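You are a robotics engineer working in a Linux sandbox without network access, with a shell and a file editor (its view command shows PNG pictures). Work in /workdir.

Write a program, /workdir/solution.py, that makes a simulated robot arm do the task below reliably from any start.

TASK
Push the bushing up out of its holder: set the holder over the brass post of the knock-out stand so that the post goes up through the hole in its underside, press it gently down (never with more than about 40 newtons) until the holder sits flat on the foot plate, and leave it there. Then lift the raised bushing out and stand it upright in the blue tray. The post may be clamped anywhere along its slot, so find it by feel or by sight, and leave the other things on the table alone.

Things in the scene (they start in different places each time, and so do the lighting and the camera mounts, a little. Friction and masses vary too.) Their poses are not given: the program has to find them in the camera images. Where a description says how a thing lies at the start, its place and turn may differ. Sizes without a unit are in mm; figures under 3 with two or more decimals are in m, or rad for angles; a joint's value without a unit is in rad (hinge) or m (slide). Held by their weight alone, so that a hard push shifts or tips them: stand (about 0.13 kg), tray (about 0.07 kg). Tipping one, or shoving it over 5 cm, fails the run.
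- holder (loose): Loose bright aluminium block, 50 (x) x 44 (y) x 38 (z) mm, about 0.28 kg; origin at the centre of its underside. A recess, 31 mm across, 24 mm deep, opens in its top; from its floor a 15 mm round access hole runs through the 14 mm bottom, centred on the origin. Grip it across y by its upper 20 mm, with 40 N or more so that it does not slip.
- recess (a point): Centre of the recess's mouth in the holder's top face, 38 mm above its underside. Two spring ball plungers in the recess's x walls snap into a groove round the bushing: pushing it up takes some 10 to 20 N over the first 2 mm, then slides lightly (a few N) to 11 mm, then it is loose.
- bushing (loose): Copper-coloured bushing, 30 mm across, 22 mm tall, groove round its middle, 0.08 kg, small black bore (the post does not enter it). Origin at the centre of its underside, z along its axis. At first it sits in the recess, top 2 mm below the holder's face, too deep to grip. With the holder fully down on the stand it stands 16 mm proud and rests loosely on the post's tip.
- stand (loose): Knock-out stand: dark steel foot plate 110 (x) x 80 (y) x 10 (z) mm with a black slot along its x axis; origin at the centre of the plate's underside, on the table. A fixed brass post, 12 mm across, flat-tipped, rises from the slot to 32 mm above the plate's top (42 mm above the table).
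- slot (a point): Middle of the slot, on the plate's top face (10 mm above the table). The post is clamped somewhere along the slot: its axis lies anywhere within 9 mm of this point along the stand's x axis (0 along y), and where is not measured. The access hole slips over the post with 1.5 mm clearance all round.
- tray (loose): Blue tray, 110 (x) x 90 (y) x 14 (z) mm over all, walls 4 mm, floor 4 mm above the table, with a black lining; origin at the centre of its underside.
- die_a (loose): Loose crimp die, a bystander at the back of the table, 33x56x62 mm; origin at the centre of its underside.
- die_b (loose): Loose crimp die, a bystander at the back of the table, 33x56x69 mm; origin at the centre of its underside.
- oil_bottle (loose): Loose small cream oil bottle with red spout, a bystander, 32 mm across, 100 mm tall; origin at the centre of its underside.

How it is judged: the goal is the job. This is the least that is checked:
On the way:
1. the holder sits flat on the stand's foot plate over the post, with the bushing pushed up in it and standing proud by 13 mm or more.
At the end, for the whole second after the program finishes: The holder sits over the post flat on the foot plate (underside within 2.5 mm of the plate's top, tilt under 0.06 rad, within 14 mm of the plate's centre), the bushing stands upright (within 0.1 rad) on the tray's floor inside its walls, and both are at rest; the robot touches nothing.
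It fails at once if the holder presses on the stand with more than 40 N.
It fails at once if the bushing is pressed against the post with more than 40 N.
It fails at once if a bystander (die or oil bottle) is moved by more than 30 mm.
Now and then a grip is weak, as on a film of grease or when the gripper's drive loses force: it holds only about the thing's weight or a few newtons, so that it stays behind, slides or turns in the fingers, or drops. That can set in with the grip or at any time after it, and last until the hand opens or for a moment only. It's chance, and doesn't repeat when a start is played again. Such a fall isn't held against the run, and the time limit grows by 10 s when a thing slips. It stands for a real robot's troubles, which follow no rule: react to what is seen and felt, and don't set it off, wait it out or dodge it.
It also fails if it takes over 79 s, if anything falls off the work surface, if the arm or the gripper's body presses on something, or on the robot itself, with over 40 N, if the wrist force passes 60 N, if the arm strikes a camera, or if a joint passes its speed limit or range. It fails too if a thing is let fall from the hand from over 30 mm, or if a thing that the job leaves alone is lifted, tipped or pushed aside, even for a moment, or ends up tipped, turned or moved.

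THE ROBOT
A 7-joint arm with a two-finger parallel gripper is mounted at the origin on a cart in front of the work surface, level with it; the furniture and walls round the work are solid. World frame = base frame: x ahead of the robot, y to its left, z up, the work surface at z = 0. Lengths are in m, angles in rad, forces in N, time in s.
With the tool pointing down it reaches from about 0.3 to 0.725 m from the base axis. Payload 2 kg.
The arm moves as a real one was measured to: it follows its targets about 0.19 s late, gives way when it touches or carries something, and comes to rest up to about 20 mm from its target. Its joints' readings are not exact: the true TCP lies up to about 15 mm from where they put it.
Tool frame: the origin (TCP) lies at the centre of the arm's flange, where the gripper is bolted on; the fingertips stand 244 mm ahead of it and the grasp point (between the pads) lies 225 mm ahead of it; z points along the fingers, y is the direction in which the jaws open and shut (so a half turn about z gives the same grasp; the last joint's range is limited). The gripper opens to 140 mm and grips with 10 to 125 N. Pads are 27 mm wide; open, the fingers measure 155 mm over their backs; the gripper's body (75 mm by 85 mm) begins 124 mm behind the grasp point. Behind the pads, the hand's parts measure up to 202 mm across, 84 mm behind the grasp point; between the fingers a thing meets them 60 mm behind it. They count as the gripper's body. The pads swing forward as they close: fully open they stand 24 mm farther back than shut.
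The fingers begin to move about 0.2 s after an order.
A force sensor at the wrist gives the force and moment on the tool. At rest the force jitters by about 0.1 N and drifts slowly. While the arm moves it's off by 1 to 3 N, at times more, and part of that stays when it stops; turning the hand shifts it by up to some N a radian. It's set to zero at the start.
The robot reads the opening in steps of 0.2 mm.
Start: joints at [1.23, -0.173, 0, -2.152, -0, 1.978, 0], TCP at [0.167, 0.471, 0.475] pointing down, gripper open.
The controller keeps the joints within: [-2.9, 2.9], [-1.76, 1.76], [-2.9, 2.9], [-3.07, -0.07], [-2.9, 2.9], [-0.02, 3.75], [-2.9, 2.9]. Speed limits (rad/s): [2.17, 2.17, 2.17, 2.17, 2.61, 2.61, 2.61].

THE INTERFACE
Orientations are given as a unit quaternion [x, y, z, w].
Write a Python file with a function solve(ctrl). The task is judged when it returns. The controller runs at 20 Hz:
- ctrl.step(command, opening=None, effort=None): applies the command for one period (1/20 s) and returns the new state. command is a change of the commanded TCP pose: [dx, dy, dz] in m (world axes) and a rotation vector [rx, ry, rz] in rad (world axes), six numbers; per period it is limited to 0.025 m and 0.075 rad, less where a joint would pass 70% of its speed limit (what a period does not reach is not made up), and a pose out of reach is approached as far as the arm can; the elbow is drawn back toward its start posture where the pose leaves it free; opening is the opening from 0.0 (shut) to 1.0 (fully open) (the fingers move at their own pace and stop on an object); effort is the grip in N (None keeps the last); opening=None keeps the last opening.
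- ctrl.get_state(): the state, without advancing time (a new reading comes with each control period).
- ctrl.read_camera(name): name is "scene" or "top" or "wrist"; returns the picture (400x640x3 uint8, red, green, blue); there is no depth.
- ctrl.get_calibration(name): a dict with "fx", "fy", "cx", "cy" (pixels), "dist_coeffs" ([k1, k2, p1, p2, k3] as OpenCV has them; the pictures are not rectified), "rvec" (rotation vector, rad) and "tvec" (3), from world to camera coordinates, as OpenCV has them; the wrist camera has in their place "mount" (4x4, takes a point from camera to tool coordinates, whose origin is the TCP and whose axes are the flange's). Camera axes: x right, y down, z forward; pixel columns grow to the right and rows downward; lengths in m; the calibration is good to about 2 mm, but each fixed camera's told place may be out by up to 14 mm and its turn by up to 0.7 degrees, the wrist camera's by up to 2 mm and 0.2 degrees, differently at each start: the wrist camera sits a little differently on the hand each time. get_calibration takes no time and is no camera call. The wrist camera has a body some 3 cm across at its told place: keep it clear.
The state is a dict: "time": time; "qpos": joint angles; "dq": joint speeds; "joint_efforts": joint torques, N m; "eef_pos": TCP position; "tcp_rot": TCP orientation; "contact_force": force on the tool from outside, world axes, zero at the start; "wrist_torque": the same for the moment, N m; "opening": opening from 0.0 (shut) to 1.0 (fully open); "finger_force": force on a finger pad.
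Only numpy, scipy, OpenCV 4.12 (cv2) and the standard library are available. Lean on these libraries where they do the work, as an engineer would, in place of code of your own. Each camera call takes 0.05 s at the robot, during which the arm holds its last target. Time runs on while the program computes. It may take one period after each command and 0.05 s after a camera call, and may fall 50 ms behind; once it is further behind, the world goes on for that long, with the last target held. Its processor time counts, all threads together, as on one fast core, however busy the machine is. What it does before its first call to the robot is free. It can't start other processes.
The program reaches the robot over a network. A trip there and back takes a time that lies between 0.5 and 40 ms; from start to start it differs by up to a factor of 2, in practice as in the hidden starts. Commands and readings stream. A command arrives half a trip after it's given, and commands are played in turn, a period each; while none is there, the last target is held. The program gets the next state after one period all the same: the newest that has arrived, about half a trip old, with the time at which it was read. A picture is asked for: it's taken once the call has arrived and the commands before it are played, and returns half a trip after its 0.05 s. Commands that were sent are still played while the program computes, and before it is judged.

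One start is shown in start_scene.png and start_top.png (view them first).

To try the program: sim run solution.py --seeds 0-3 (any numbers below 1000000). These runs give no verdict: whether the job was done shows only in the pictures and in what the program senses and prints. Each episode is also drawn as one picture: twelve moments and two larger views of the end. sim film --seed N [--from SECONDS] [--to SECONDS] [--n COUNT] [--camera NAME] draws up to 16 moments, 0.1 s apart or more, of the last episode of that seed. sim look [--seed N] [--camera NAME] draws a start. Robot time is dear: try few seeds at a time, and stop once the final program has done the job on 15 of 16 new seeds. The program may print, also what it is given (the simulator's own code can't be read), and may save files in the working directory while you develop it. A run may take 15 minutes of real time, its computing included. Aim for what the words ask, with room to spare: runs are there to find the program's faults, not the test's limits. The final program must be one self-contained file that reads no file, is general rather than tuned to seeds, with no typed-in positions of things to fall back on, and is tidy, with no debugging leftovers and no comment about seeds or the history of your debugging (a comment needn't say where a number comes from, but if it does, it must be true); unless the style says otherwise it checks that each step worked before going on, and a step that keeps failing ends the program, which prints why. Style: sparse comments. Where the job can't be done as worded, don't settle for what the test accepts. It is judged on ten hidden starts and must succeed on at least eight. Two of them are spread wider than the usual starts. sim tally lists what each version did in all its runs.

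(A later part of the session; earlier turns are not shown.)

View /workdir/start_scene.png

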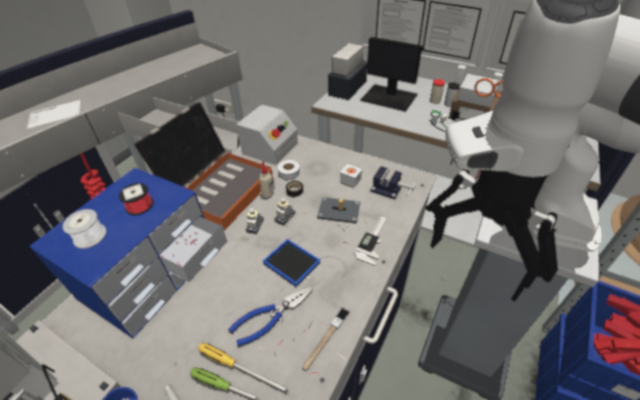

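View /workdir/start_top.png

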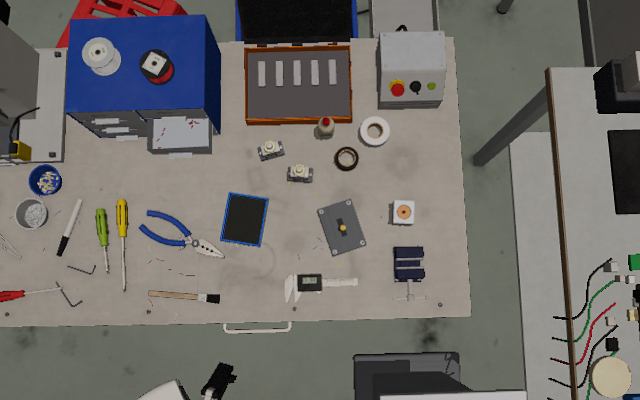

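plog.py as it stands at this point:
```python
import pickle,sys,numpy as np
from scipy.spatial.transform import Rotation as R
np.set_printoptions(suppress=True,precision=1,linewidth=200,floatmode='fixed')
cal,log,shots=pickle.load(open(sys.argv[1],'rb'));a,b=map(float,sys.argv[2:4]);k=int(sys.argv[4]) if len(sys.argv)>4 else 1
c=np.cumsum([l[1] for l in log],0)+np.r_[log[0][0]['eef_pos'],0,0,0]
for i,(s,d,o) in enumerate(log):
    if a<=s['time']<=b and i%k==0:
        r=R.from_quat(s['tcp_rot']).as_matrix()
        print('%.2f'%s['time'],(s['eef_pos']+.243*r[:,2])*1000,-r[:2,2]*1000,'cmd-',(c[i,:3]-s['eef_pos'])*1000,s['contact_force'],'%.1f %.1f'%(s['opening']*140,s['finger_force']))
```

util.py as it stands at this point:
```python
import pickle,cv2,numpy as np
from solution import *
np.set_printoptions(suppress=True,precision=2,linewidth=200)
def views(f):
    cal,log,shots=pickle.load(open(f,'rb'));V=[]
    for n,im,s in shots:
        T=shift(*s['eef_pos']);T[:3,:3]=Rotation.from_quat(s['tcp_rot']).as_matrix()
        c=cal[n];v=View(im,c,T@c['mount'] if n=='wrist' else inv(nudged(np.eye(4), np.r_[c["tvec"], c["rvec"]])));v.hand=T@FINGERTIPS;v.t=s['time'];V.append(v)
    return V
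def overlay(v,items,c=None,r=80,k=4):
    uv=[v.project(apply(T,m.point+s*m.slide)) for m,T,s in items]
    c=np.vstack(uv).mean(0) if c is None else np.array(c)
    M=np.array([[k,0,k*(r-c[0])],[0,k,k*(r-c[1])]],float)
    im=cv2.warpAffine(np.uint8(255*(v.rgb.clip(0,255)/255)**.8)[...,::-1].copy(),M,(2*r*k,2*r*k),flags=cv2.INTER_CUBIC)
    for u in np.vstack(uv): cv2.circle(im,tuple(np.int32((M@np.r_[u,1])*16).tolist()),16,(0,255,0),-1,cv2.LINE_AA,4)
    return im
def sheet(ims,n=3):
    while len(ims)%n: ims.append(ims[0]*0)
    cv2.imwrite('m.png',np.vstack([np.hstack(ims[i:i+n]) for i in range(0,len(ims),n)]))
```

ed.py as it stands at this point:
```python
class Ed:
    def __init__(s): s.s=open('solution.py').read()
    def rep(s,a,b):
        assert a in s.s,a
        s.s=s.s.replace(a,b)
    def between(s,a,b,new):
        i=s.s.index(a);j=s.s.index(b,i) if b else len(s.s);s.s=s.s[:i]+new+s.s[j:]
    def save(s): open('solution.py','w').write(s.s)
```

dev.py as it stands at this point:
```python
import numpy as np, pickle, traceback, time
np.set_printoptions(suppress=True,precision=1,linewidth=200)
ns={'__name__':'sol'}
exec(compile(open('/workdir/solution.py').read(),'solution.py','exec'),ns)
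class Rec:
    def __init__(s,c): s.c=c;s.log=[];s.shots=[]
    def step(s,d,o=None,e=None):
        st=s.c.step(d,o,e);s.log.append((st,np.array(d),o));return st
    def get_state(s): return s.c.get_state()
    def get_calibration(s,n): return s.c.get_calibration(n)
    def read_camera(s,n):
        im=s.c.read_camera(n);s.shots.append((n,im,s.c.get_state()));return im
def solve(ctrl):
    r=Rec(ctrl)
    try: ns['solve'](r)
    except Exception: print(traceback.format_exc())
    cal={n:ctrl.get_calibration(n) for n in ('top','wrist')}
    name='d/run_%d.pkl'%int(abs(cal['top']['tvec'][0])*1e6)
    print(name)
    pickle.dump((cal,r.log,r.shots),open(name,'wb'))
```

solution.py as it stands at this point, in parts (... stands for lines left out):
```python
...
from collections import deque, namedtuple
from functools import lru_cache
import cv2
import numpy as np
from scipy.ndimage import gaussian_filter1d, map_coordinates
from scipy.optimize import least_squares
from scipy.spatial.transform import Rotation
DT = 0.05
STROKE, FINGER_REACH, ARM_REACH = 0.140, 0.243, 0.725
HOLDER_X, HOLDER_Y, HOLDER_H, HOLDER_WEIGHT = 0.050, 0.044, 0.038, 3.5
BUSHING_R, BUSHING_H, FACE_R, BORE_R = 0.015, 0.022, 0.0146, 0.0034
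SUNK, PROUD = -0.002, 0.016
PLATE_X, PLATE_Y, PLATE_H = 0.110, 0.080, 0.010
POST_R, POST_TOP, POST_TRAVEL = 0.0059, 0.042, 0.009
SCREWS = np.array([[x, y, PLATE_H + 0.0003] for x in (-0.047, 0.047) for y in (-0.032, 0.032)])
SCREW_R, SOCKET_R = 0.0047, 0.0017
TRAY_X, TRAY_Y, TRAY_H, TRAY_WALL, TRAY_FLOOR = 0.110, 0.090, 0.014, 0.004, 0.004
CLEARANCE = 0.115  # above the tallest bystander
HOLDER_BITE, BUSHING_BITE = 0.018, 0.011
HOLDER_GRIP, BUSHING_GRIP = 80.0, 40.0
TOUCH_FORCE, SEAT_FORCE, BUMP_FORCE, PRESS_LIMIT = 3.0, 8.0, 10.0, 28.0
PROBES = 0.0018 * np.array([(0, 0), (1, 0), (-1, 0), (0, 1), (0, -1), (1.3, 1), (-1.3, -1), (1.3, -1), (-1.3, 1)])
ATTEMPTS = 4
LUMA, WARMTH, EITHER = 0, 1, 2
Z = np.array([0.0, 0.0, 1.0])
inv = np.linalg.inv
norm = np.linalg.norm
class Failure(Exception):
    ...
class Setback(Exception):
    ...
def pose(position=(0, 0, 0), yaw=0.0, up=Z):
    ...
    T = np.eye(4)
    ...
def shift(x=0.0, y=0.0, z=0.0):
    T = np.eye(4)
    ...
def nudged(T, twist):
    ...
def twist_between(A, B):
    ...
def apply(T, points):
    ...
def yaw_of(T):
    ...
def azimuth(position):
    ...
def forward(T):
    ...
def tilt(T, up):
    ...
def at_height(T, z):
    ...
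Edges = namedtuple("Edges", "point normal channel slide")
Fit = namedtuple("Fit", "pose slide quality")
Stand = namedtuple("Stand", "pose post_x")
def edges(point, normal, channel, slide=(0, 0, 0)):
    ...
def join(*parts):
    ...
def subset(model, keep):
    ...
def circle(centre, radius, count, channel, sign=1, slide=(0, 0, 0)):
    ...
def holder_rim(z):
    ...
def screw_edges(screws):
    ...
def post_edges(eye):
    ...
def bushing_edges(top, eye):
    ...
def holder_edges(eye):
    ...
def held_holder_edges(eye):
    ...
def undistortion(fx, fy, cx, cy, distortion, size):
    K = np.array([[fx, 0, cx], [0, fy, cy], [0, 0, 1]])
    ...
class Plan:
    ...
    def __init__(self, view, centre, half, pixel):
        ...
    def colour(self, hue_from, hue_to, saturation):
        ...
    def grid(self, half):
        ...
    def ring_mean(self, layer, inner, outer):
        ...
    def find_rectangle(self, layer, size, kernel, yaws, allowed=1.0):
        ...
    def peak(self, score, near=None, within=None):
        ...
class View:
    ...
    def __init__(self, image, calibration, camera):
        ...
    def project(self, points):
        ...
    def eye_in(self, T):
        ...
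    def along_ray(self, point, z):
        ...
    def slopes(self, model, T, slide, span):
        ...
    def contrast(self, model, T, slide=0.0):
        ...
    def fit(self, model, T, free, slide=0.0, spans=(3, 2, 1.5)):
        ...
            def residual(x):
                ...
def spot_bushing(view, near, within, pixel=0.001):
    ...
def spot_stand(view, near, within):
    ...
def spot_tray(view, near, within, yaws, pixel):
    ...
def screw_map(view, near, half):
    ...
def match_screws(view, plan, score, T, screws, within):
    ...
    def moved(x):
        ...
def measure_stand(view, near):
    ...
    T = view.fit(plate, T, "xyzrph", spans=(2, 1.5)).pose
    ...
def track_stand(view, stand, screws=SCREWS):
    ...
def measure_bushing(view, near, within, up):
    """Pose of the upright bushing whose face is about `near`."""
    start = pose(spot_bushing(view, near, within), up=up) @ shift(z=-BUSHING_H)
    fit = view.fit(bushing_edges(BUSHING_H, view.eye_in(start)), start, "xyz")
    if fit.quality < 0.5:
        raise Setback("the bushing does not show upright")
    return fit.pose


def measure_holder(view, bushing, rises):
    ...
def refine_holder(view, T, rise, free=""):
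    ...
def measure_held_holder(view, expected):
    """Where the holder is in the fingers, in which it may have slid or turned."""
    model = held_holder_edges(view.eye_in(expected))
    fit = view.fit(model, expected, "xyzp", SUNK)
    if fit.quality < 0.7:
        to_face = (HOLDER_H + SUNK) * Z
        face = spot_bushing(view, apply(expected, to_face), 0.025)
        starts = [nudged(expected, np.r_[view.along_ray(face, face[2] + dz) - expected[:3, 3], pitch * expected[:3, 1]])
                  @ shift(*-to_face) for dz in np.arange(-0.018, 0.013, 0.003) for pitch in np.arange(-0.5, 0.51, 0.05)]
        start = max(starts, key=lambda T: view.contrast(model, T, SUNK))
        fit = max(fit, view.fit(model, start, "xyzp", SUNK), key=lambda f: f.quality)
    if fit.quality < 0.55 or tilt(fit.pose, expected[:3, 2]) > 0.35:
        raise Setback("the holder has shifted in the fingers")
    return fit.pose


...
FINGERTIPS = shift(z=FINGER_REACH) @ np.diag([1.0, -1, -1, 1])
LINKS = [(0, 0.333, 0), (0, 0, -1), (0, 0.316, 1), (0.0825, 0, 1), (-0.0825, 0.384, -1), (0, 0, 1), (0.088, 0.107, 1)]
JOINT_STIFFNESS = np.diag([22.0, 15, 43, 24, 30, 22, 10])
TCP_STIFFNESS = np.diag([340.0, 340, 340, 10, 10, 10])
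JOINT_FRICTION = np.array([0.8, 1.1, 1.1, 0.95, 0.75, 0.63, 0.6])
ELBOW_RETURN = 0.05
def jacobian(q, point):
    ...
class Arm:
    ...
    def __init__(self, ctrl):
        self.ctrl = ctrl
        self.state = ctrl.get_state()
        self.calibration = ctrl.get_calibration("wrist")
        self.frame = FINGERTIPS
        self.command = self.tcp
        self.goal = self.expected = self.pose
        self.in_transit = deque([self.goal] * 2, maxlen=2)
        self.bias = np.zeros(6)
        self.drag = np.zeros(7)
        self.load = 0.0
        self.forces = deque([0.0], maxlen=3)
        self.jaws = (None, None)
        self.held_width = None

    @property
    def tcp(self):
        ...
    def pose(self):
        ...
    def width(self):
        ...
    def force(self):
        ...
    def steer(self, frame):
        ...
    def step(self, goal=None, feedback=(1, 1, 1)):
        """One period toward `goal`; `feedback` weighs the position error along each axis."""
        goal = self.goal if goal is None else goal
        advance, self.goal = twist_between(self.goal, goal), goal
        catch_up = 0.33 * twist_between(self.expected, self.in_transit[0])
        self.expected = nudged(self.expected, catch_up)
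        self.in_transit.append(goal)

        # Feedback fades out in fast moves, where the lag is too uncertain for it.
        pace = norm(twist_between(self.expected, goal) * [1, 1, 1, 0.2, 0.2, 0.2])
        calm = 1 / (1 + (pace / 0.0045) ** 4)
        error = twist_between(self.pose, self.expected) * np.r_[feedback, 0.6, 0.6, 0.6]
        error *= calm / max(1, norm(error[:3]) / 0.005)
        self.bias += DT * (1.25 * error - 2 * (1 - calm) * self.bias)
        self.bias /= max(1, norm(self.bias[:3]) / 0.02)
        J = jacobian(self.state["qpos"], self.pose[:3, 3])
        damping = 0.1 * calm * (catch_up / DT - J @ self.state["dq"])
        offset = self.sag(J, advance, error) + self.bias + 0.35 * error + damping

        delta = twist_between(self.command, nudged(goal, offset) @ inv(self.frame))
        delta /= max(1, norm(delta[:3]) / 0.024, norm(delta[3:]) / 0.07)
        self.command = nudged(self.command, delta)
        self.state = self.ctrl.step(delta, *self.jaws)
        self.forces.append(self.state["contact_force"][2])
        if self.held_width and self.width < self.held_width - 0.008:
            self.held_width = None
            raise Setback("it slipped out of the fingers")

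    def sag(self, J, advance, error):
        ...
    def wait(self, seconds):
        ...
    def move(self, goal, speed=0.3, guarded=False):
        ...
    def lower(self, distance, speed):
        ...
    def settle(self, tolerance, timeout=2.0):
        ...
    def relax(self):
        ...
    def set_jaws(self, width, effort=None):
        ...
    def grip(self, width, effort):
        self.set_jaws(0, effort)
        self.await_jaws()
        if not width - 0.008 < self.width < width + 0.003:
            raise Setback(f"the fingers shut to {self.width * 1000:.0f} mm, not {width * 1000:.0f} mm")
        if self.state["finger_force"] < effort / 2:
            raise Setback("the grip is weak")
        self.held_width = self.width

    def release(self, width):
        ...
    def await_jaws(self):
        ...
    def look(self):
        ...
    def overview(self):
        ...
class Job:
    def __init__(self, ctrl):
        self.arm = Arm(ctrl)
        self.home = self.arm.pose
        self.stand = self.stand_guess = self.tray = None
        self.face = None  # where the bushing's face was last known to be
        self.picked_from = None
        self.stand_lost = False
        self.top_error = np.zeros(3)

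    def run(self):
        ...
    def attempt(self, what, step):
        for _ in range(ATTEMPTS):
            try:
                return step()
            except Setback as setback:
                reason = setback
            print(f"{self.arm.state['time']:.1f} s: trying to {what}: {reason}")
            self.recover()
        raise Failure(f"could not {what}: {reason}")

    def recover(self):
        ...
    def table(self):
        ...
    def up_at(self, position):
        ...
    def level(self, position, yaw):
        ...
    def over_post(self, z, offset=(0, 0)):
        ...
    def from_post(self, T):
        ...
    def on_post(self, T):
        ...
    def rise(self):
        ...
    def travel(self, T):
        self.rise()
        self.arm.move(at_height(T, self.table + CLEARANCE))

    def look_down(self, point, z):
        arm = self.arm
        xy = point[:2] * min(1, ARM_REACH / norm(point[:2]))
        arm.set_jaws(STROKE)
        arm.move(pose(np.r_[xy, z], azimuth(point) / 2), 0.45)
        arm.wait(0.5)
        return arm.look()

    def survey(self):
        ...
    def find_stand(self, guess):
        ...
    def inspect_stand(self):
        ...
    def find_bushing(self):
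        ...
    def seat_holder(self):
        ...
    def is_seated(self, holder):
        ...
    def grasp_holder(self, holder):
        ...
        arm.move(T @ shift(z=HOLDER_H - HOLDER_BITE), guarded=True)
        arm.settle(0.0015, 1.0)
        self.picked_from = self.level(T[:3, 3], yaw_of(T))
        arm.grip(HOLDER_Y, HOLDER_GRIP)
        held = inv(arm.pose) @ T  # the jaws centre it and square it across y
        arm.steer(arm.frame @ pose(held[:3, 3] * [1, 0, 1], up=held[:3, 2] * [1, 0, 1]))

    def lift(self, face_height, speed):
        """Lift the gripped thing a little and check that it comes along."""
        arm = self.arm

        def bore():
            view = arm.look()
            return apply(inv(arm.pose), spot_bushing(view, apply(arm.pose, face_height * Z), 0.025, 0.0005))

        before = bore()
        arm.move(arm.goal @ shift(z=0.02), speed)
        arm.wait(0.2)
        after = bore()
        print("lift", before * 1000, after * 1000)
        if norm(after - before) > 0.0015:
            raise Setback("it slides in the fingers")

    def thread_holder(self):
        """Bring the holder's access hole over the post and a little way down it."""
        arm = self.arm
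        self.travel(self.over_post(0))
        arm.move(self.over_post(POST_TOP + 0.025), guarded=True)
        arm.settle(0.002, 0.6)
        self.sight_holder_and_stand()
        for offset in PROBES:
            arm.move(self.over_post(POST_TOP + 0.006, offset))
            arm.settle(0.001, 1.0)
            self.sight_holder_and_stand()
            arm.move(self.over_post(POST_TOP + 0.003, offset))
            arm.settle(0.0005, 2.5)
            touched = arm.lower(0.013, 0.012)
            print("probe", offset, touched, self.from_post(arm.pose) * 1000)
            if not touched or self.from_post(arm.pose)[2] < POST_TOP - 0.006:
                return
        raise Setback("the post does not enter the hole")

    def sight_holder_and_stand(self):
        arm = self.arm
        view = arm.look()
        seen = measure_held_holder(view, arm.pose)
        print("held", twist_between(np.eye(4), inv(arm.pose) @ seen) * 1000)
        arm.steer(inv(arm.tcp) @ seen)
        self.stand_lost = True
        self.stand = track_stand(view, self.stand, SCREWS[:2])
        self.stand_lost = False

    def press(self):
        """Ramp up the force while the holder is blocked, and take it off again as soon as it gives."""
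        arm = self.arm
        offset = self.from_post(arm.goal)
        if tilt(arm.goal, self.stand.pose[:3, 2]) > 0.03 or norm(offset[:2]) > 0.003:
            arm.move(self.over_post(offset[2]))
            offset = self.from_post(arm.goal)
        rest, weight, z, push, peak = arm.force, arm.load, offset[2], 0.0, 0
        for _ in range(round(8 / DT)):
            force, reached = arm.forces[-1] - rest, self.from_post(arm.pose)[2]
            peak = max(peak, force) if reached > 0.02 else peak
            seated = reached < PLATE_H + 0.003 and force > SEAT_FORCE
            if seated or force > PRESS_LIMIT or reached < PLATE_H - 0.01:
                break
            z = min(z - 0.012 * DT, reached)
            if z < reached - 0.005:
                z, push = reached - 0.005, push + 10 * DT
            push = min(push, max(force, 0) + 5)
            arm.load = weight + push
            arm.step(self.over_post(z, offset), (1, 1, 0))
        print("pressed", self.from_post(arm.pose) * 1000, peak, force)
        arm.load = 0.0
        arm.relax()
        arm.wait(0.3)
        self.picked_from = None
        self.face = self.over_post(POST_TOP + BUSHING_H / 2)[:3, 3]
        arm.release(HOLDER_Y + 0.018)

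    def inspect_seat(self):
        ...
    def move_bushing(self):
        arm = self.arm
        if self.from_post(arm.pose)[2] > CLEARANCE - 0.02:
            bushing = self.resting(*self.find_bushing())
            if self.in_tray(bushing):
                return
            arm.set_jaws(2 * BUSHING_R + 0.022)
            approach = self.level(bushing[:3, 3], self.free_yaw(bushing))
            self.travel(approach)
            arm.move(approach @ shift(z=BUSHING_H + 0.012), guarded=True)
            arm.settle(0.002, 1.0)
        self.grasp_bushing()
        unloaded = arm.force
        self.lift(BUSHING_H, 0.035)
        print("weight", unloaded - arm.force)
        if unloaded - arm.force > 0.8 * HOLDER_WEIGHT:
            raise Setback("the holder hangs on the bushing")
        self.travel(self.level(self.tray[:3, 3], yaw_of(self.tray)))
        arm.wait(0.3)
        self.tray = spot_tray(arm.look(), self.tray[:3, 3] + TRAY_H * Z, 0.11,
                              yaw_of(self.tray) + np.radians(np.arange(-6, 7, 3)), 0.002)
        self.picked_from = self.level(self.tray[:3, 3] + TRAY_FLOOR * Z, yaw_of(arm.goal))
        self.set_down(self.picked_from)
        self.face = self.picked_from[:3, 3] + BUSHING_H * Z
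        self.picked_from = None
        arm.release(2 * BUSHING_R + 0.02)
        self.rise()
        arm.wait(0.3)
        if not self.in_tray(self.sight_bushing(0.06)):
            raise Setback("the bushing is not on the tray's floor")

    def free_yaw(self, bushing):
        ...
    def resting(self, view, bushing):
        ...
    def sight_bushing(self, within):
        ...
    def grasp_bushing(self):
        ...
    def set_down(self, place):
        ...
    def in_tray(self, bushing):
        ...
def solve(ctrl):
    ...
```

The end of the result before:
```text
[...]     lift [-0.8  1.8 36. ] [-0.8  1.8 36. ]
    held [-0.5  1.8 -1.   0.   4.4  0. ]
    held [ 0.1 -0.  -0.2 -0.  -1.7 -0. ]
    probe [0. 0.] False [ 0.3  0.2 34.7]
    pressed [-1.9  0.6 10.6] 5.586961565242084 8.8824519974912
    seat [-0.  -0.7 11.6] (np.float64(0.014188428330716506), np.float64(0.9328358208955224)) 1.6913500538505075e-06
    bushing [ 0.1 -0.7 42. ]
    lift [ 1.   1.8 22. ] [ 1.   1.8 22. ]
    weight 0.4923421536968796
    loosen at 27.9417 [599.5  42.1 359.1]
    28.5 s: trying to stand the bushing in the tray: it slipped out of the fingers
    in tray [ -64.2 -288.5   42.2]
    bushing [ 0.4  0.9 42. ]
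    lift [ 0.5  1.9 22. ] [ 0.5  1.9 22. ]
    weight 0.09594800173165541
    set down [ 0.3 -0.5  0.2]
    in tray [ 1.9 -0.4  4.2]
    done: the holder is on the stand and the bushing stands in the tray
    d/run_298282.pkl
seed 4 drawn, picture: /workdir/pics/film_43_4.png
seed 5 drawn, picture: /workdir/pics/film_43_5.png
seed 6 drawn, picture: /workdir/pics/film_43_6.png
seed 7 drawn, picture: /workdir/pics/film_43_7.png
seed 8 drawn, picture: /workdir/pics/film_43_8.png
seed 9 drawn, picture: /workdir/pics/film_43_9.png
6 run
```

```bash
cd /workdir; python3 plog.py d/run_256061.pkl 25 29 3; cat > a7.py <<'E'
from util import *
ims=[]
for f,ts in (('256061',(26,28.3)),('296554',(33,35.3)),('283702',(25,27.7)),('283702',(31,35))):
    for v in views('d/run_%s.pkl'%f):
        if ts[0]<v.t<ts[1]+.2:
            print(f,v.t);m=circle(Z*0,.0034,12,0)
            try: p=spot_bushing(v,v.hand[:3,3]+.011*Z,.025,.0005) if v.t<30 or f!='283702' else spot_bushing(v,np.array([.58,.15,.04]),.15)
            except Setback: p=v.hand[:3,3]
            ims.append(overlay(v,[(m,pose(p),0)],r=60))
sheet(ims,4)
E
python3 a7.py
```

View /workdir/m.png

View /workdir/pics/film_43_8.png

```text
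25.03 [560.2   5.4  85.2] [-20.1  10.9] cmd- [-0.8 -0.0 -6.9] [ 0.8 -1.8  0.3] 52.0 0.0
25.18 [559.6   5.4  83.3] [-20.2  11.0] cmd- [  0.1   0.4 -13.2] [ 0.7 -1.4  1.2] 52.0 0.0
25.33 [559.3   5.4  76.8] [-20.6  11.2] cmd- [  0.7   0.7 -13.6] [ 0.9 -1.8  1.0] 52.0 0.0
25.48 [559.1   5.3  68.0] [-19.1  11.6] cmd- [ 0.7  0.9 -7.0] [ 0.9 -1.7  0.3] 52.0 0.0
25.63 [559.1   5.2  61.9] [-17.3  12.0] cmd- [5.9 1.4 2.9] [ 0.5 -1.8 -0.6] 52.0 0.0
25.78 [559.5   5.5  61.1] [-17.6  11.9] cmd- [0.2 0.7 9.0] [ 0.9 -1.5  0.1] 52.0 0.0
25.93 [560.1   5.7  61.6] [-18.8  11.8] cmd- [-0.5  0.6  8.9] [ 0.8 -1.6 -0.0] 52.0 0.0
26.08 [560.1   5.8  61.6] [-18.8  11.8] cmd- [-1.5  0.5  9.5] [ 0.7 -1.7  0.1] 52.0 0.0
26.23 [560.3   5.8  62.0] [-19.4  11.8] cmd- [-4.6  0.6  8.7] [ 0.8 -1.7  0.0] 52.0 0.0
26.38 [560.6   5.9  62.5] [-20.4  11.7] cmd- [-1.6  0.3  6.3] [ 0.8 -1.7  0.2] 52.0 0.0
26.53 [560.7   6.0  62.6] [-20.7  11.7] cmd- [3.9 0.5 2.9] [ 0.9 -1.8  0.3] 49.7 0.0
26.68 [561.6   5.8  63.5] [-22.4  12.2] cmd- [ 3.1  0.8 -1.3] [ 1.5 -1.8 -0.3] 26.7 39.7
26.92 [561.5   5.9  63.0] [-21.7  12.2] cmd- [-7.9  0.1  7.4] [ 0.7 -1.8  1.1] 26.7 39.9
27.07 [561.3   5.9  63.1] [-21.7  12.2] cmd- [-7.5  0.2  9.4] [ 0.7 -1.8 -0.0] 26.7 39.8
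27.22 [561.0   5.9  63.3] [-21.6  12.2] cmd- [-2.2  0.6 14.1] [ 0.8 -2.0 -0.7] 26.7 39.7
27.37 [560.7   6.0  64.7] [-21.3  12.1] cmd- [-0.9  0.4 16.9] [ 0.8 -2.0 -0.7] 26.7 39.7
27.52 [560.6   6.1  68.1] [-21.7  11.9] cmd- [-0.8  0.4 17.5] [ 0.9 -1.7 -1.1] 26.7 39.7
27.67 [560.5   6.2  72.6] [-21.4  11.7] cmd- [-0.8  0.3 16.5] [ 1.0 -1.8 -0.7] 26.7 39.7
27.82 [560.5   6.4  76.8] [-21.7  11.5] cmd- [-0.8  0.1 14.6] [ 0.4 -1.5 -0.7] 26.7 39.7
27.97 [560.3   6.5  79.9] [-21.8  11.4] cmd- [-0.7 -0.0 11.6] [ 0.6 -1.9 -0.7] 26.7 39.7
28.12 [560.0   6.5  81.2] [-21.6  11.3] cmd- [-0.4 -0.2 11.2] [ 0.7 -1.7 -0.6] 26.7 39.7
28.34 [559.8   6.5  81.4] [-21.1  11.3] cmd- [ 3.4 -0.1 -0.3] [ 1.0 -1.7 -0.8] 26.7 39.7
28.49 [559.6   6.5  80.8] [-20.1  11.3] cmd- [ 5.6 -0.2 -1.2] [ 1.0 -1.6 -0.5] 26.7 39.7
28.64 [558.2   6.4  77.9] [-14.8  11.6] cmd- [ 6.7 -0.0  4.8] [ 0.7 -1.9 -0.9] 26.7 39.7
28.79 [558.2   6.2  77.2] [-13.8  11.7] cmd- [ 1.4 -0.2 10.5] [ 0.6 -1.8 -1.0] 26.7 39.7
28.94 [559.7   6.2  78.3] [-16.4  11.6] cmd- [ 0.2 -0.1  9.5] [ 0.4 -1.8 -0.9] 26.7 39.7
256061 26.8167
256061 28.1917
296554 33.8333
296554 35.2167
283702 25.7667
283702 27.1417
283702 31.925
283702 33.725
283702 34.85
```

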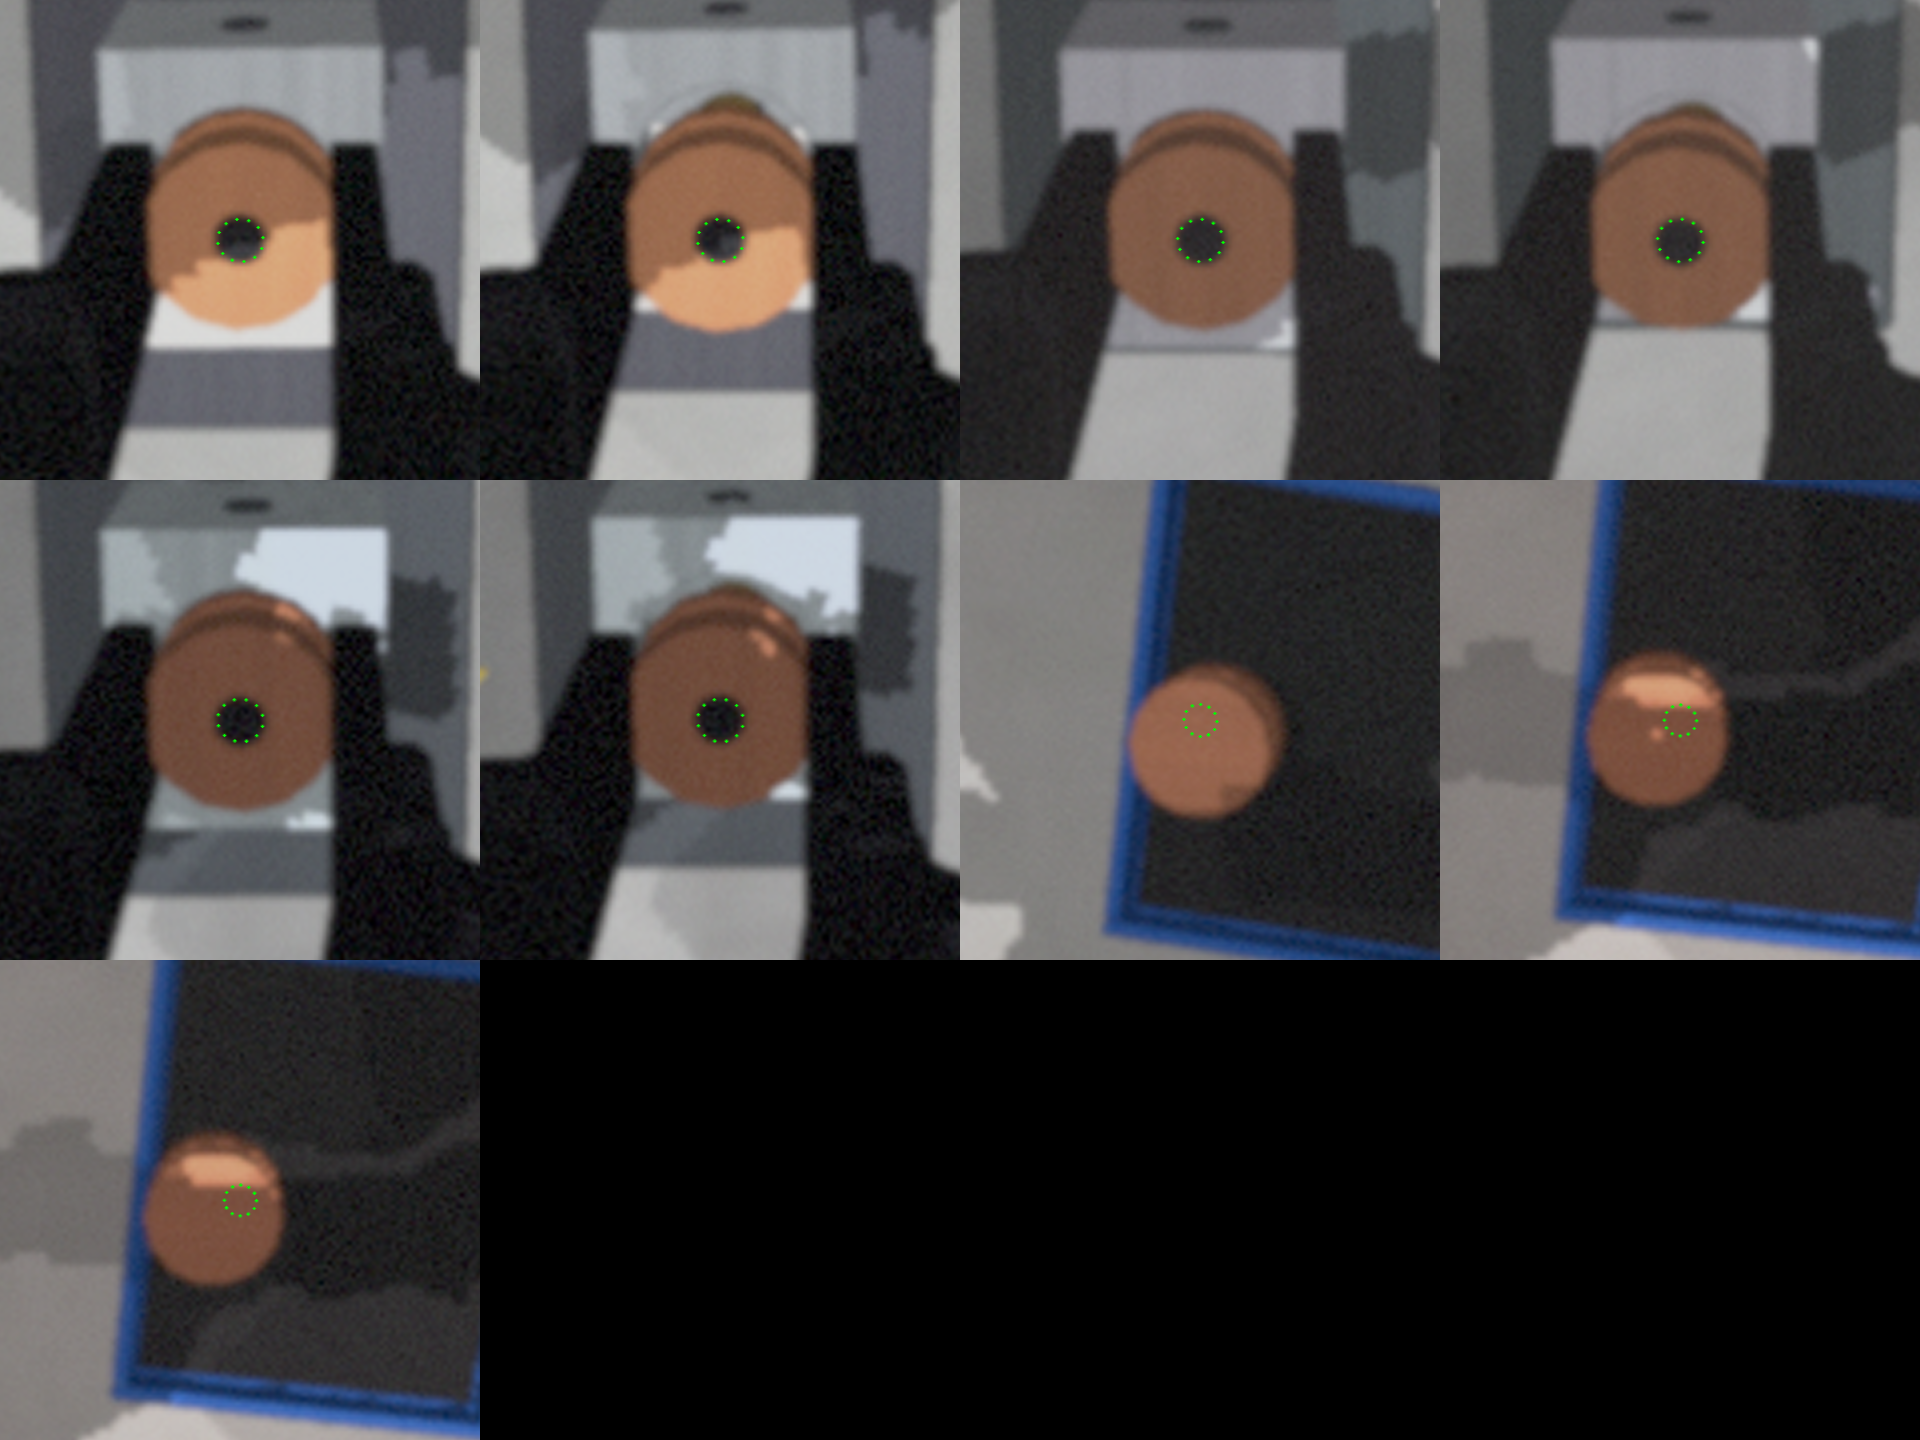

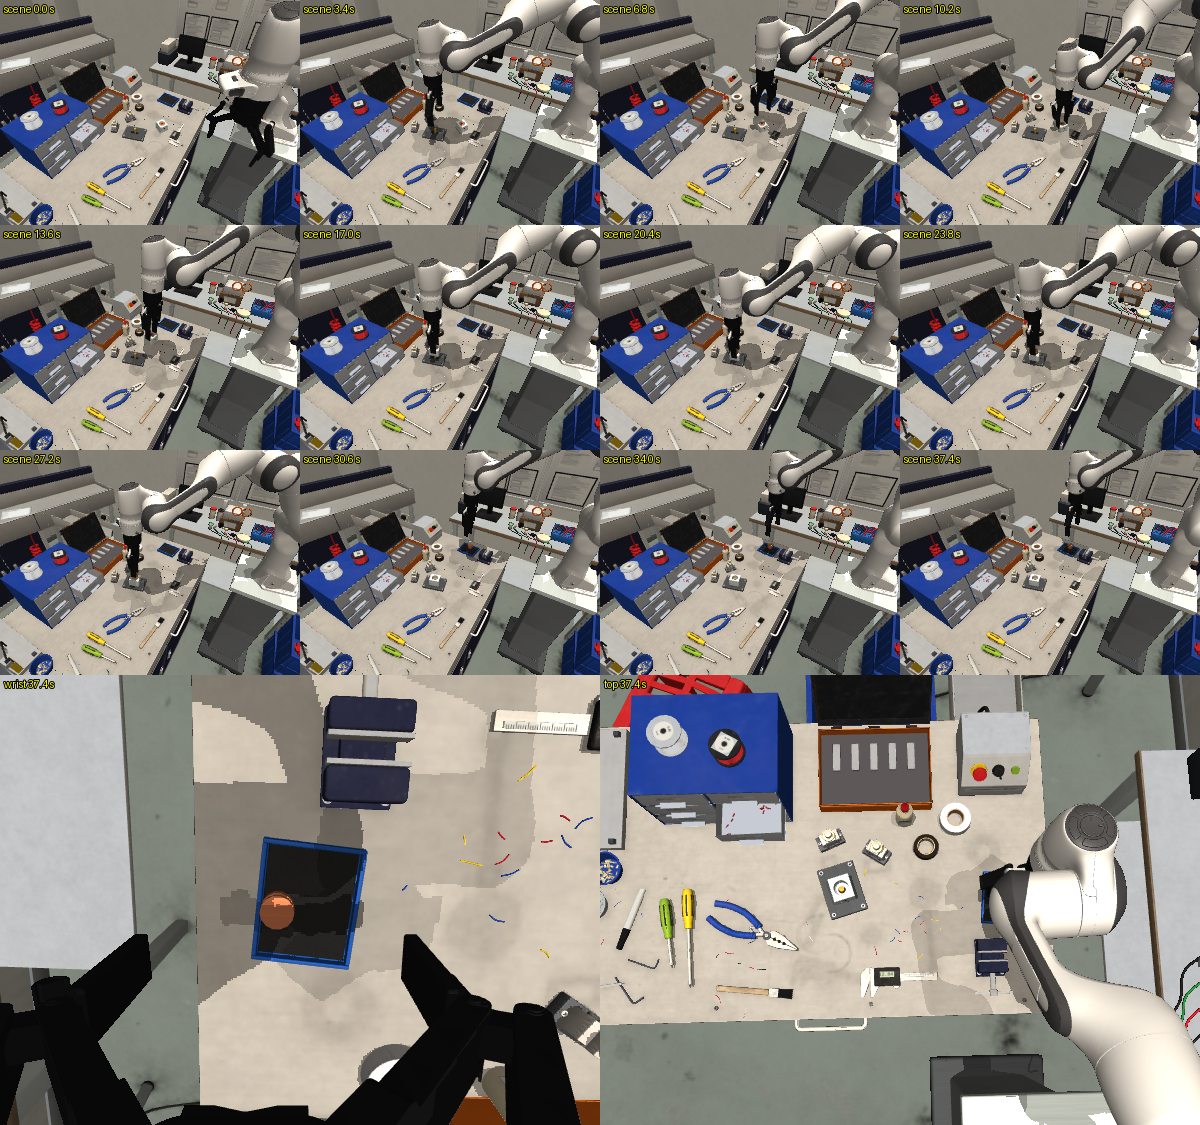

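```bash
cd /workdir; python3 plog.py d/run_296554.pkl 33.4 35.3 1; echo; python3 plog.py d/run_283702.pkl 25.4 27.2 2
```

```text
33.40 [568.2 158.1  59.0] [-22.4   9.1] cmd- [-4.8 -3.4  6.4] [ 0.5  2.1 -0.1] 62.0 0.0
33.45 [568.3 158.1  59.1] [-22.5   9.1] cmd- [-4.8 -3.2  6.7] [0.7 2.0 0.0] 62.0 0.0
33.50 [568.3 158.2  59.2] [-22.7   9.0] cmd- [-4.9 -2.9  6.5] [ 0.4  2.0 -0.2] 57.9 0.0
33.55 [568.3 158.2  59.3] [-22.7   8.7] cmd- [-4.9 -2.5  6.6] [ 0.7  2.3 -0.1] 45.8 0.0
33.60 [568.3 158.4  59.3] [-22.7   8.3] cmd- [-4.9 -3.0  6.5] [ 0.5  1.9 -0.1] 33.5 0.0
33.65 [568.6 158.5  59.9] [-23.8   7.7] cmd- [-5.1 -2.3  5.9] [ 0.2  1.3 -0.4] 26.9 40.8
33.70 [568.7 158.5  60.3] [-24.4   7.5] cmd- [-1.9 -1.0  4.3] [ 0.6  1.5 -0.3] 26.9 40.8
33.75 [568.6 158.5  60.3] [-24.3   7.5] cmd- [2.3 0.9 3.6] [ 0.7  1.9 -0.8] 26.9 40.8
33.88 [568.5 158.5  60.2] [-24.1   7.6] cmd- [-5.0 -1.6  6.5] [ 0.8  1.7 -0.9] 26.9 40.8
33.93 [568.5 158.5  60.2] [-24.1   7.6] cmd- [-6.2 -1.4  6.9] [ 0.8  2.0 -0.6] 26.9 40.8
33.98 [568.5 158.5  60.2] [-24.1   7.6] cmd- [-6.3 -1.9  7.2] [ 0.9  1.8 -0.7] 26.9 40.8
34.03 [568.5 158.5  60.2] [-24.0   7.6] cmd- [-6.3 -1.7  7.9] [ 0.6  2.2 -0.7] 26.9 40.8
34.08 [568.3 158.4  60.0] [-23.7   7.7] cmd- [-4.6 -1.4  9.7] [ 0.7  1.7 -0.8] 26.9 40.8
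34.13 [568.1 158.4  59.9] [-23.4   7.8] cmd- [-0.9 -0.0 11.4] [ 0.9  1.8 -0.9] 26.9 40.8
34.18 [568.1 158.3  59.9] [-23.4   7.8] cmd- [-0.2  0.1 12.7] [ 0.9  1.8 -0.8] 26.9 40.8
34.23 [568.2 158.3  60.0] [-23.5   7.8] cmd- [-0.2  0.2 14.2] [ 0.8  1.8 -0.8] 26.9 40.8
34.28 [568.2 158.3  60.1] [-23.8   7.7] cmd- [-0.3  0.3 15.5] [ 0.7  1.9 -0.7] 26.9 40.8
34.33 [568.4 158.4  60.5] [-24.3   7.6] cmd- [-0.4  0.2 16.4] [ 0.6  1.7 -1.0] 26.9 40.8
34.38 [568.6 158.4  61.1] [-24.7   7.5] cmd- [-0.6  0.2 17.1] [ 0.7  1.7 -1.2] 26.9 40.8
34.43 [568.7 158.4  62.1] [-24.7   7.5] cmd- [-0.7  0.2 17.6] [ 0.4  2.0 -1.4] 26.9 40.8
34.48 [568.8 158.4  63.2] [-24.7   7.5] cmd- [-0.8  0.2 17.8] [ 0.7  1.6 -1.3] 26.9 40.8
34.53 [568.8 158.4  64.6] [-24.7   7.5] cmd- [-0.9  0.3 17.7] [ 0.4  1.8 -0.9] 28.3 18.7
34.58 [568.9 158.4  66.1] [-24.8   7.5] cmd- [-1.0  0.3 17.4] [ 1.0  1.8 -0.7] 29.2 8.8
34.63 [568.9 158.4  67.7] [-25.2   7.5] cmd- [-1.1  0.4 16.9] [ 0.8  1.8 -0.3] 29.2 7.2
34.68 [568.9 158.4  69.3] [-25.2   7.5] cmd- [-1.0  0.2 16.2] [ 0.8  2.0 -0.8] 26.2 44.7
34.73 [568.8 158.4  70.8] [-25.2   7.5] cmd- [-1.0  0.6 16.0] [ 0.4  2.2 -1.0] 26.2 44.4
34.78 [568.8 158.4  72.2] [-25.3   7.5] cmd- [-1.2  1.2 15.1] [ 0.7  2.5 -1.2] 26.2 44.4
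34.83 [568.8 158.3  73.5] [-25.5   7.5] cmd- [-1.4  1.3 14.5] [ 0.5  2.2 -1.3] 26.2 44.4
34.88 [568.8 158.3  74.7] [-25.6   7.5] cmd- [-1.6  2.1 13.7] [ 0.9  1.9 -0.9] 26.2 44.4
34.93 [568.7 158.3  75.7] [-25.6   7.5] cmd- [-1.7  2.9 12.6] [ 0.7  1.8 -0.8] 26.2 44.4
34.98 [568.6 158.2  76.5] [-25.5   7.6] cmd- [-1.8  3.4 11.8] [ 0.9  1.8 -0.9] 26.2 44.4
35.03 [568.5 158.2  77.2] [-25.4   7.6] cmd- [-1.7  3.7 11.2] [ 1.0  2.0 -0.6] 26.2 44.4
35.08 [568.5 158.2  77.6] [-25.5   7.6] cmd- [-1.9  3.9 10.8] [ 0.7  2.0 -0.9] 26.2 44.4
35.13 [568.4 158.3  77.8] [-25.6   7.6] cmd- [-1.7  3.9 11.1] [ 0.7  2.1 -0.8] 26.2 44.4
35.27 [568.0 158.5  77.8] [-24.7   7.8] cmd- [-4.7  2.1  3.4] [ 0.8  2.0 -0.9] 26.2 44.4

25.49 [590.3 392.7  63.7] [-21.5   1.5] cmd- [3.5 1.9 3.7] [-0.8  1.8 -0.2] 45.8 0.0
25.59 [590.6 393.0  64.2] [-22.2   1.0] cmd- [3.5 1.5 3.1] [-0.6  2.1 -0.0] 26.7 40.7
25.69 [590.9 393.1  64.3] [-22.6   0.8] cmd- [3.2 1.9 2.9] [-0.6  1.8 -0.7] 26.7 40.7
25.87 [590.8 393.1  64.1] [-22.3   1.0] cmd- [-6.0 -4.1  8.0] [-0.8  1.9 -0.1] 26.7 40.8
25.97 [590.8 393.1  64.1] [-22.3   0.9] cmd- [-6.3 -3.7  9.4] [-0.9  2.0 -0.1] 26.7 40.8
26.07 [590.8 393.1  64.1] [-22.3   0.9] cmd- [-6.9 -3.3 11.5] [-0.8  1.9 -0.7] 26.7 40.8
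26.17 [590.8 393.0  64.2] [-22.2   1.0] cmd- [-6.7 -3.5 14.3] [-0.9  2.0 -1.0] 26.7 40.8
26.27 [590.5 392.9  65.0] [-21.6   1.4] cmd- [-1.7 -0.4 16.7] [-0.6  1.9 -1.4] 26.7 40.8
26.37 [590.3 392.7  67.0] [-21.8   1.3] cmd- [-1.1 -0.1 17.3] [-0.1  2.0 -1.2] 26.7 40.8
26.47 [590.4 392.8  69.6] [-22.2   1.0] cmd- [-1.0 -0.3 17.4] [-0.7  1.9 -0.9] 26.7 40.8
26.57 [590.6 392.9  72.5] [-22.5   0.7] cmd- [-1.2 -0.4 16.8] [-0.8  2.2 -1.1] 26.7 40.8
26.67 [590.7 393.0  75.3] [-22.8   0.6] cmd- [-1.5 -0.4 15.8] [-0.9  2.2 -0.9] 28.5 16.4
26.77 [590.7 393.0  77.8] [-22.9   0.5] cmd- [-2.1  0.2 14.8] [-1.1  2.1 -0.9] 29.2 6.9
26.87 [590.6 392.9  79.7] [-22.7   0.6] cmd- [-5.7 -0.1 12.8] [-0.9  2.4 -0.9] 26.0 43.8
26.97 [590.3 392.8  81.1] [-22.4   0.8] cmd- [-7.5 -0.6 11.0] [-0.9  1.6 -1.1] 26.0 43.8
27.07 [589.9 392.9  81.9] [-22.0   1.0] cmd- [-6.1 -0.3 10.7] [-0.9  1.6 -1.0] 26.0 43.8
```

```bash
cd /workdir; python3 - <<'E'
from ed import Ed
e=Ed()
e.between("PROBES =","ATTEMPTS",'''PROBES = 0.0014 * np.array([(0, 0), (1, 0), (-1, 0), (0, 1), (0, -1), (2, 0), (-2, 0), (0, 2), (0, -2)])
''')
e.between("    def lift(self","    def thread_holder",'''    def lift(self, face_height, speed):
        """Raise the gripped thing, first a little and then clear, and check that it comes along."""
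        arm = self.arm

        def bore():
            view = arm.look()
            return apply(inv(arm.pose), spot_bushing(view, apply(arm.pose, face_height * Z), 0.025, 0.0005))

        def check_grip():
            arm.wait(0.2)
            arm.check_grip_force()
            if norm(bore() - gripped) > 0.0015:
                raise Setback("it slides in the fingers")

        gripped = bore()
        arm.move(arm.goal @ shift(z=0.02), speed)
        check_grip()
        print("weight", arm.empty_force - arm.force)
        if arm.empty_force - arm.force + arm.load > 0.8 * HOLDER_WEIGHT:
            raise Setback("something else hangs on it")
        self.rise()
        check_grip()

''')
e.between("        unloaded = arm.force","        self.travel(self.level(self.tray","        self.lift(BUSHING_H, 0.035)\n")
e.rep('''        self.set_jaws(0, effort)
''','''        self.empty_force = self.force
        self.set_jaws(0, effort)
''')
e.rep('''        if self.state["finger_force"] < effort / 2:
            raise Setback("the grip is weak")
        self.held_width = self.width
''','''        self.check_grip_force()
        self.held_width = self.width

    def check_grip_force(self):
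        if self.state["finger_force"] < self.jaws[1] / 2:
            raise Setback("the grip is weak")
''')
e.rep("        self.held_width = None\n\n    @property","        self.held_width = None\n        self.empty_force = 0.0\n\n    @property")
e.rep("self.arm.move(at_height(T, self.table + CLEARANCE))","self.arm.move(at_height(T, self.table + CLEARANCE), 0.22)")
e.rep('''        arm.wait(0.3)
        if not arm.lower(0.04''','''        arm.settle(0.001, 0.8)
        if not arm.lower(0.04''')
e.rep('''    fit = view.fit(bushing_edges(BUSHING_H, view.eye_in(start)), start, "xyz")
    if fit.quality < 0.5:
''','''    model = bushing_edges(BUSHING_H, view.eye_in(start))
    fit = view.fit(model, start, "xyz")
    if fit.quality < 0.5:
        fit = view.fit(model, fit.pose, "xyzrp")
    bore_shows = view.contrast(subset(model, norm(model.point[:, :2], axis=1) < 2 * BORE_R), fit.pose) > 5
    if fit.quality < 0.5 or tilt(fit.pose, up) > 0.45 or not bore_shows:
''')
e.rep('''    return fit.pose


def measure_holder(''','''    return pose(apply(fit.pose, BUSHING_H * Z), up=up) @ shift(z=-BUSHING_H)


def measure_holder(''')
e.rep("        self.stand_lost = False\n        self.top_error","        self.stand_lost = False\n        self.setbacks = 0\n        self.top_error")
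e.rep("            self.recover()\n","            self.setbacks += 1\n            self.recover()\n")
e.rep('''        arm.move(pose(np.r_[xy, z], azimuth(point) / 2), 0.45)''','''        new_angle = 0.3 * ((self.setbacks + 1) % 3 - 1)  # moves the shadows and glints too
        arm.move(pose(np.r_[xy, z], azimuth(point) / 2 + new_angle), 0.45)''')
e.save()
E
cat > a8.py <<'E'
from util import *
for f in ('283702','264820','296554','s3'):
  for v in views('d/run_%s.pkl'%f if f!='s3' else 'd/s3.pkl')[2:]:
    try:
        p=spot_bushing(v,np.r_[v.hand[:2,3],.05],.1);T=pose(p)@shift(z=-BUSHING_H);m=bushing_edges(BUSHING_H,v.eye_in(T));ft=v.fit(m,T,'xyz')
        print(f,round(v.t,1),round(ft.quality,2),round(v.contrast(subset(m,norm(m.point[:,:2],axis=1)<.007),ft.pose),1),end=' | ')
    except Setback as e: print(f,v.t,e,end=' | ')
  print()
E
python3 a8.py; sim run dev.py --seeds 10-17 | grep -v -e '^    seat .*-0.002' -e '^    holder' -e '^     \[' -e drawn -e printed | sed 's/np.float64//g; s/\([0-9]\.[0-9]\{4\}\)[0-9]*/\1/g'
```

```text
283702 5.3 0.96 12.0 | 283702 8.5 0.96 12.0 | 283702 10.4 0.94 12.0 | 283702 11.4 0.94 12.0 | 283702 15.6 0.94 12.0 | 283702 17.1 0.94 12.0 | 283702 23.0 0.89 12.0 | 283702 23.2 0.89 12.0 | 283702 25.8 0.74 12.0 | 283702 27.1 0.74 12.0 | 283702 31.9 0.0 0.8 | 283702 33.7 0.0 5.5 | 283702 34.9 0.0 4.6 | 283702 36.0 0.22 4.5 | 
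264820 6.1 0.91 11.9 | 264820 9.4 0.98 12.0 | 264820 11.2 0.91 11.7 | 264820 12.3 0.96 12.0 | 264820 16.5 0.93 11.8 | 264820 17.5 0.63 11.8 | 264820 24.0 0.85 11.7 | 264820 24.2 0.94 11.7 | 264820 26.6 0.72 11.9 | 264820 27.9 0.69 11.9 | 264820 31.9 0.0 3.9 | 264820 36.9 0.87 11.7 | 
296554 5.5 1.0 12.0 | 296554 7.8 0.96 12.0 | 296554 9.7 0.92 12.0 | 296554 10.8 0.96 12.0 | 296554 14.8 1.0 12.0 | 296554 17.2 0.96 12.0 | 296554 19.1 0.85 12.0 | 296554 20.1 0.91 12.0 | 296554 24.3 0.3 12.0 | 296554 25.3 0.3 12.0 | 296554 31.4 0.93 12.0 | 296554 31.6 0.91 12.0 | 296554 33.8 0.69 12.0 | 296554 35.2 0.7 12.0 | 296554 40.0 0.91 12.0 | 296554 42.5 0.93 12.0 | 296554 44.6 0.72 12.0 | 296554 46.0 0.7 12.0 | 296554 48.7 0.0 5.8 | 296554 53.7 1.0 12.0 | 
s3 4.7167 the bushing's face is not in sight | s3 6.6 0.98 12.0 | s3 8.9 0.96 12.0 | s3 11.8 0.91 12.0 | s3 16.1 0.91 12.0 | s3 17.1 0.91 12.0 | s3 23.4 0.94 12.0 | s3 23.6 0.94 12.0 | s3 27.1 0.77 12.0 | s3 31.5 0.98 12.0 | s3 33.8 0.96 12.0 | s3 38.0 0.74 12.0 | s3 41.6 0.0 9.0 | s3 46.3 0.98 12.0 | 
seed 10: ran (40.68 s, 1.15 s of it while the program computed)
  peaks (forces smoothed over 0.04 s; joint_speed as a share of its limit): {'wrist_N': 6.81, 'joint_speed': 0.33}
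    stand [[-14.4  13.7 999.8]
    weight 3.9237
    held [ 0.2 -0.8 -0.5 -0.  -6.8 -0. ]
    held [-0.1 -0.   0.1  0.   3.6  0. ]
    probe [0. 0.] False [-0.3  0.1 34.5]
    pressed [-0.8 -0.2  9.9] 5.2851 8.4863
    seat [ 0.8 -0.1 11.2] ((0.0139), (0.9552)) 1.3024e-06
    bushing [ 0.6 -0.1 42.1]
    weight 0.7594
    set down [-0.2 -0.4 -0.6]
    in tray [ 2.  -1.9  4.5]
    done: the holder is on the stand and the bushing stands in the tray
    d/run_281627.pkl
seed 11: ran (36.1 s, 1.2 s of it while the program computed)
  peaks (forces smoothed over 0.04 s; joint_speed as a share of its limit): {'wrist_N': 7.27, 'joint_speed': 0.41}
    stand [[-23.9  -4.  999.7]
    weight 3.7068
    held [-0.6  1.7 -0.3 -0.  -3.8  0. ]
    held [ 0.1 -0.  -0.  -0.  -2.1 -0. ]
    probe [0. 0.] False [-0.1 -0.2 34.3]
    pressed [-1.6 -1.6 10.5] 5.9647 9.0255
    seat [ 0.6  0.6 11.2] ((0.0145), (0.9477)) 2.3777e-06
    bushing [ 0.9  0.4 41.9]
    weight 0.5142
    set down [-0.4 -0.1  0.4]
    in tray [ 1.3 -0.   4. ]
    done: the holder is on the stand and the bushing stands in the tray
    d/run_278899.pkl
seed 12: ran (36.53 s, 1.27 s of it while the program computed)
  peaks (forces smoothed over 0.04 s; joint_speed as a share of its limit): {'wrist_N': 6.69, 'joint_speed': 0.36}
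    stand [[-22.2   3.7 999.7]
    weight 4.2217
    held [ 0.9  0.1 -1.8  0.  -4.3 -0. ]
    held [-0.   0.   0.  -0.   0.3 -0. ]
    probe [0. 0.] False [-0.3 -0.3 34.1]
    pressed [-1.2 -0.7  9.4] 6.0192 8.7058
    seat [ 0.8  0.4 11.7] ((0.0143), (0.9552)) 1.9007e-06
    bushing [ 1.1  0.4 42. ]
    weight 0.1721
    set down [ 0.2 -0.5  0.9]
    in tray [ 3.  -0.6  3.6]
    done: the holder is on the stand and the bushing stands in the tray
    d/run_271511.pkl
seed 13: ran (40.26 s, 1.08 s of it while the program computed)
  peaks (forces smoothed over 0.04 s; joint_speed as a share of its limit): {'wrist_N': 7.41, 'joint_speed': 0.32}
    stand [[-11.   13.5 999.8]
    weight 4.2765
    held [  0.7   2.   -5.1   0.  -11.9  -0. ]
    held [ 0.1 -0.  -0.5 -0.   5.  -0. ]
    probe [0. 0.] False [-0.2 -0.1 34.3]
    pressed [-1.1 -0.4 10.1] 6.0846 9.2331
    seat [ 0.8 -0.6 10.8] ((0.0147), (0.8345)) 8.8372e-07
    bushing [ 0.6 -0.6 42. ]
    weight 0.7331
    set down [ 0.2 -0.3  0.4]
    in tray [2.5 0.2 4.4]
    done: the holder is on the stand and the bushing stands in the tray
    d/run_308441.pkl
seed 14: ran (37.57 s, 0.87 s of it while the program computed)
  peaks (forces smoothed over 0.04 s; joint_speed as a share of its limit): {'wrist_N': 7.14, 'joint_speed': 0.4}
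    stand [[-27.9   9.5 999.6]
    weight 4.1303
    held [-1.2  1.2  0.2  0.   7.8 -0. ]
    held [-0.1 -0.   0.1 -0.  -0.7 -0. ]
    probe [0. 0.] False [-0.3  0.  34.2]
    pressed [-1.3  0.   9.9] 5.9477 9.7628
    seat [ 1.3 -0.4 10.7] ((0.0141), (0.9473)) 4.2732e-06
    bushing [ 0.9 -0.7 41.9]
    weight 0.7918
    set down [-0.2  0.8 -2.5]
    in tray [ 0.9 -0.5  3.6]
    done: the holder is on the stand and the bushing stands in the tray
    d/run_305600.pkl
seed 15: ran (35.68 s, 1.26 s of it while the program computed)
  peaks (forces smoothed over 0.04 s; joint_speed as a share of its limit): {'wrist_N': 7.23, 'joint_speed': 0.35}
    stand [[-30.4   1.2 999.5]
    weight 3.3909
    held [ 0.5 -1.4 -1.2  0.  -0.2 -0. ]
    held [-0.1  0.   0.1  0.   0.9  0. ]
    probe [0. 0.] False [-0.3 -0.1 34.4]
    pressed [-2.  -2.2  9.5] 6.1947 19.3035
    seat [ 1.2  0.7 10.6] ((0.0146), (0.9552)) 4.6976e-06
    bushing [ 1.2  0.5 42. ]
    weight 0.6893
    set down [-0.2  0.4 -0.3]
    in tray [ 1.3 -2.4  3.9]
    done: the holder is on the stand and the bushing stands in the tray
    d/run_296698.pkl
seed 16: ran (37.89 s, 1.25 s of it while the program computed)
  peaks (forces smoothed over 0.04 s; joint_speed as a share of its limit): {'wrist_N': 7.31, 'joint_speed': 0.29}
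    stand [[-22.1   8.9 999.7]
    weight 3.3508
    held [ 0.2  0.3 -0.9 -0.  -4.2  0. ]
    held [-0.6  0.   0.8  0.   6.8  0. ]
    probe [0. 0.] False [-0.3 -0.1 34.4]
    pressed [-1.6 -0.3  8.7] 6.1093 8.8806
    seat [ 1.2  0.  10.8] ((0.0139), (0.8582)) 2.2572e-06
    bushing [ 0.5 -0.1 41.9]
    weight 0.6183
    set down [ 0.1 -0.5  1.7]
    in tray [ 2.  -1.   4.2]
    done: the holder is on the stand and the bushing stands in the tray
    d/run_279266.pkl
seed 17: ran (46.98 s, 1.51 s of it while the program computed)
  peaks (forces smoothed over 0.04 s; joint_speed as a share of its limit): {'wrist_N': 8.03, 'joint_speed': 0.34}
    stand [[-19.6   1.6 999.8]
    10.6 s: trying to press the holder down on the stand: it slides in the fingers
    set down [0.8 0.6 2.6]
    weight 3.5179
    held [ 0.9  0.9 -1.   0.  -3.  -0. ]
    held [-0.1 -0.   0.1  0.   0.4 -0. ]
    probe [0. 0.] False [-0.4  0.  34.2]
    pressed [-2.2 -1.6 10.6] 5.5217 9.6645
    seat [ 0.9 -0.1 11.4] ((0.0139), (0.9328)) 1.2654e-06
    bushing [ 0.8 -0.  42. ]
    weight 1.1879
    set down [-0.5  0.8  0.2]
    in tray [ 1.1 -0.3  4. ]
    done: the holder is on the stand and the bushing stands in the tray
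    d/run_304331.pkl
8 run
```

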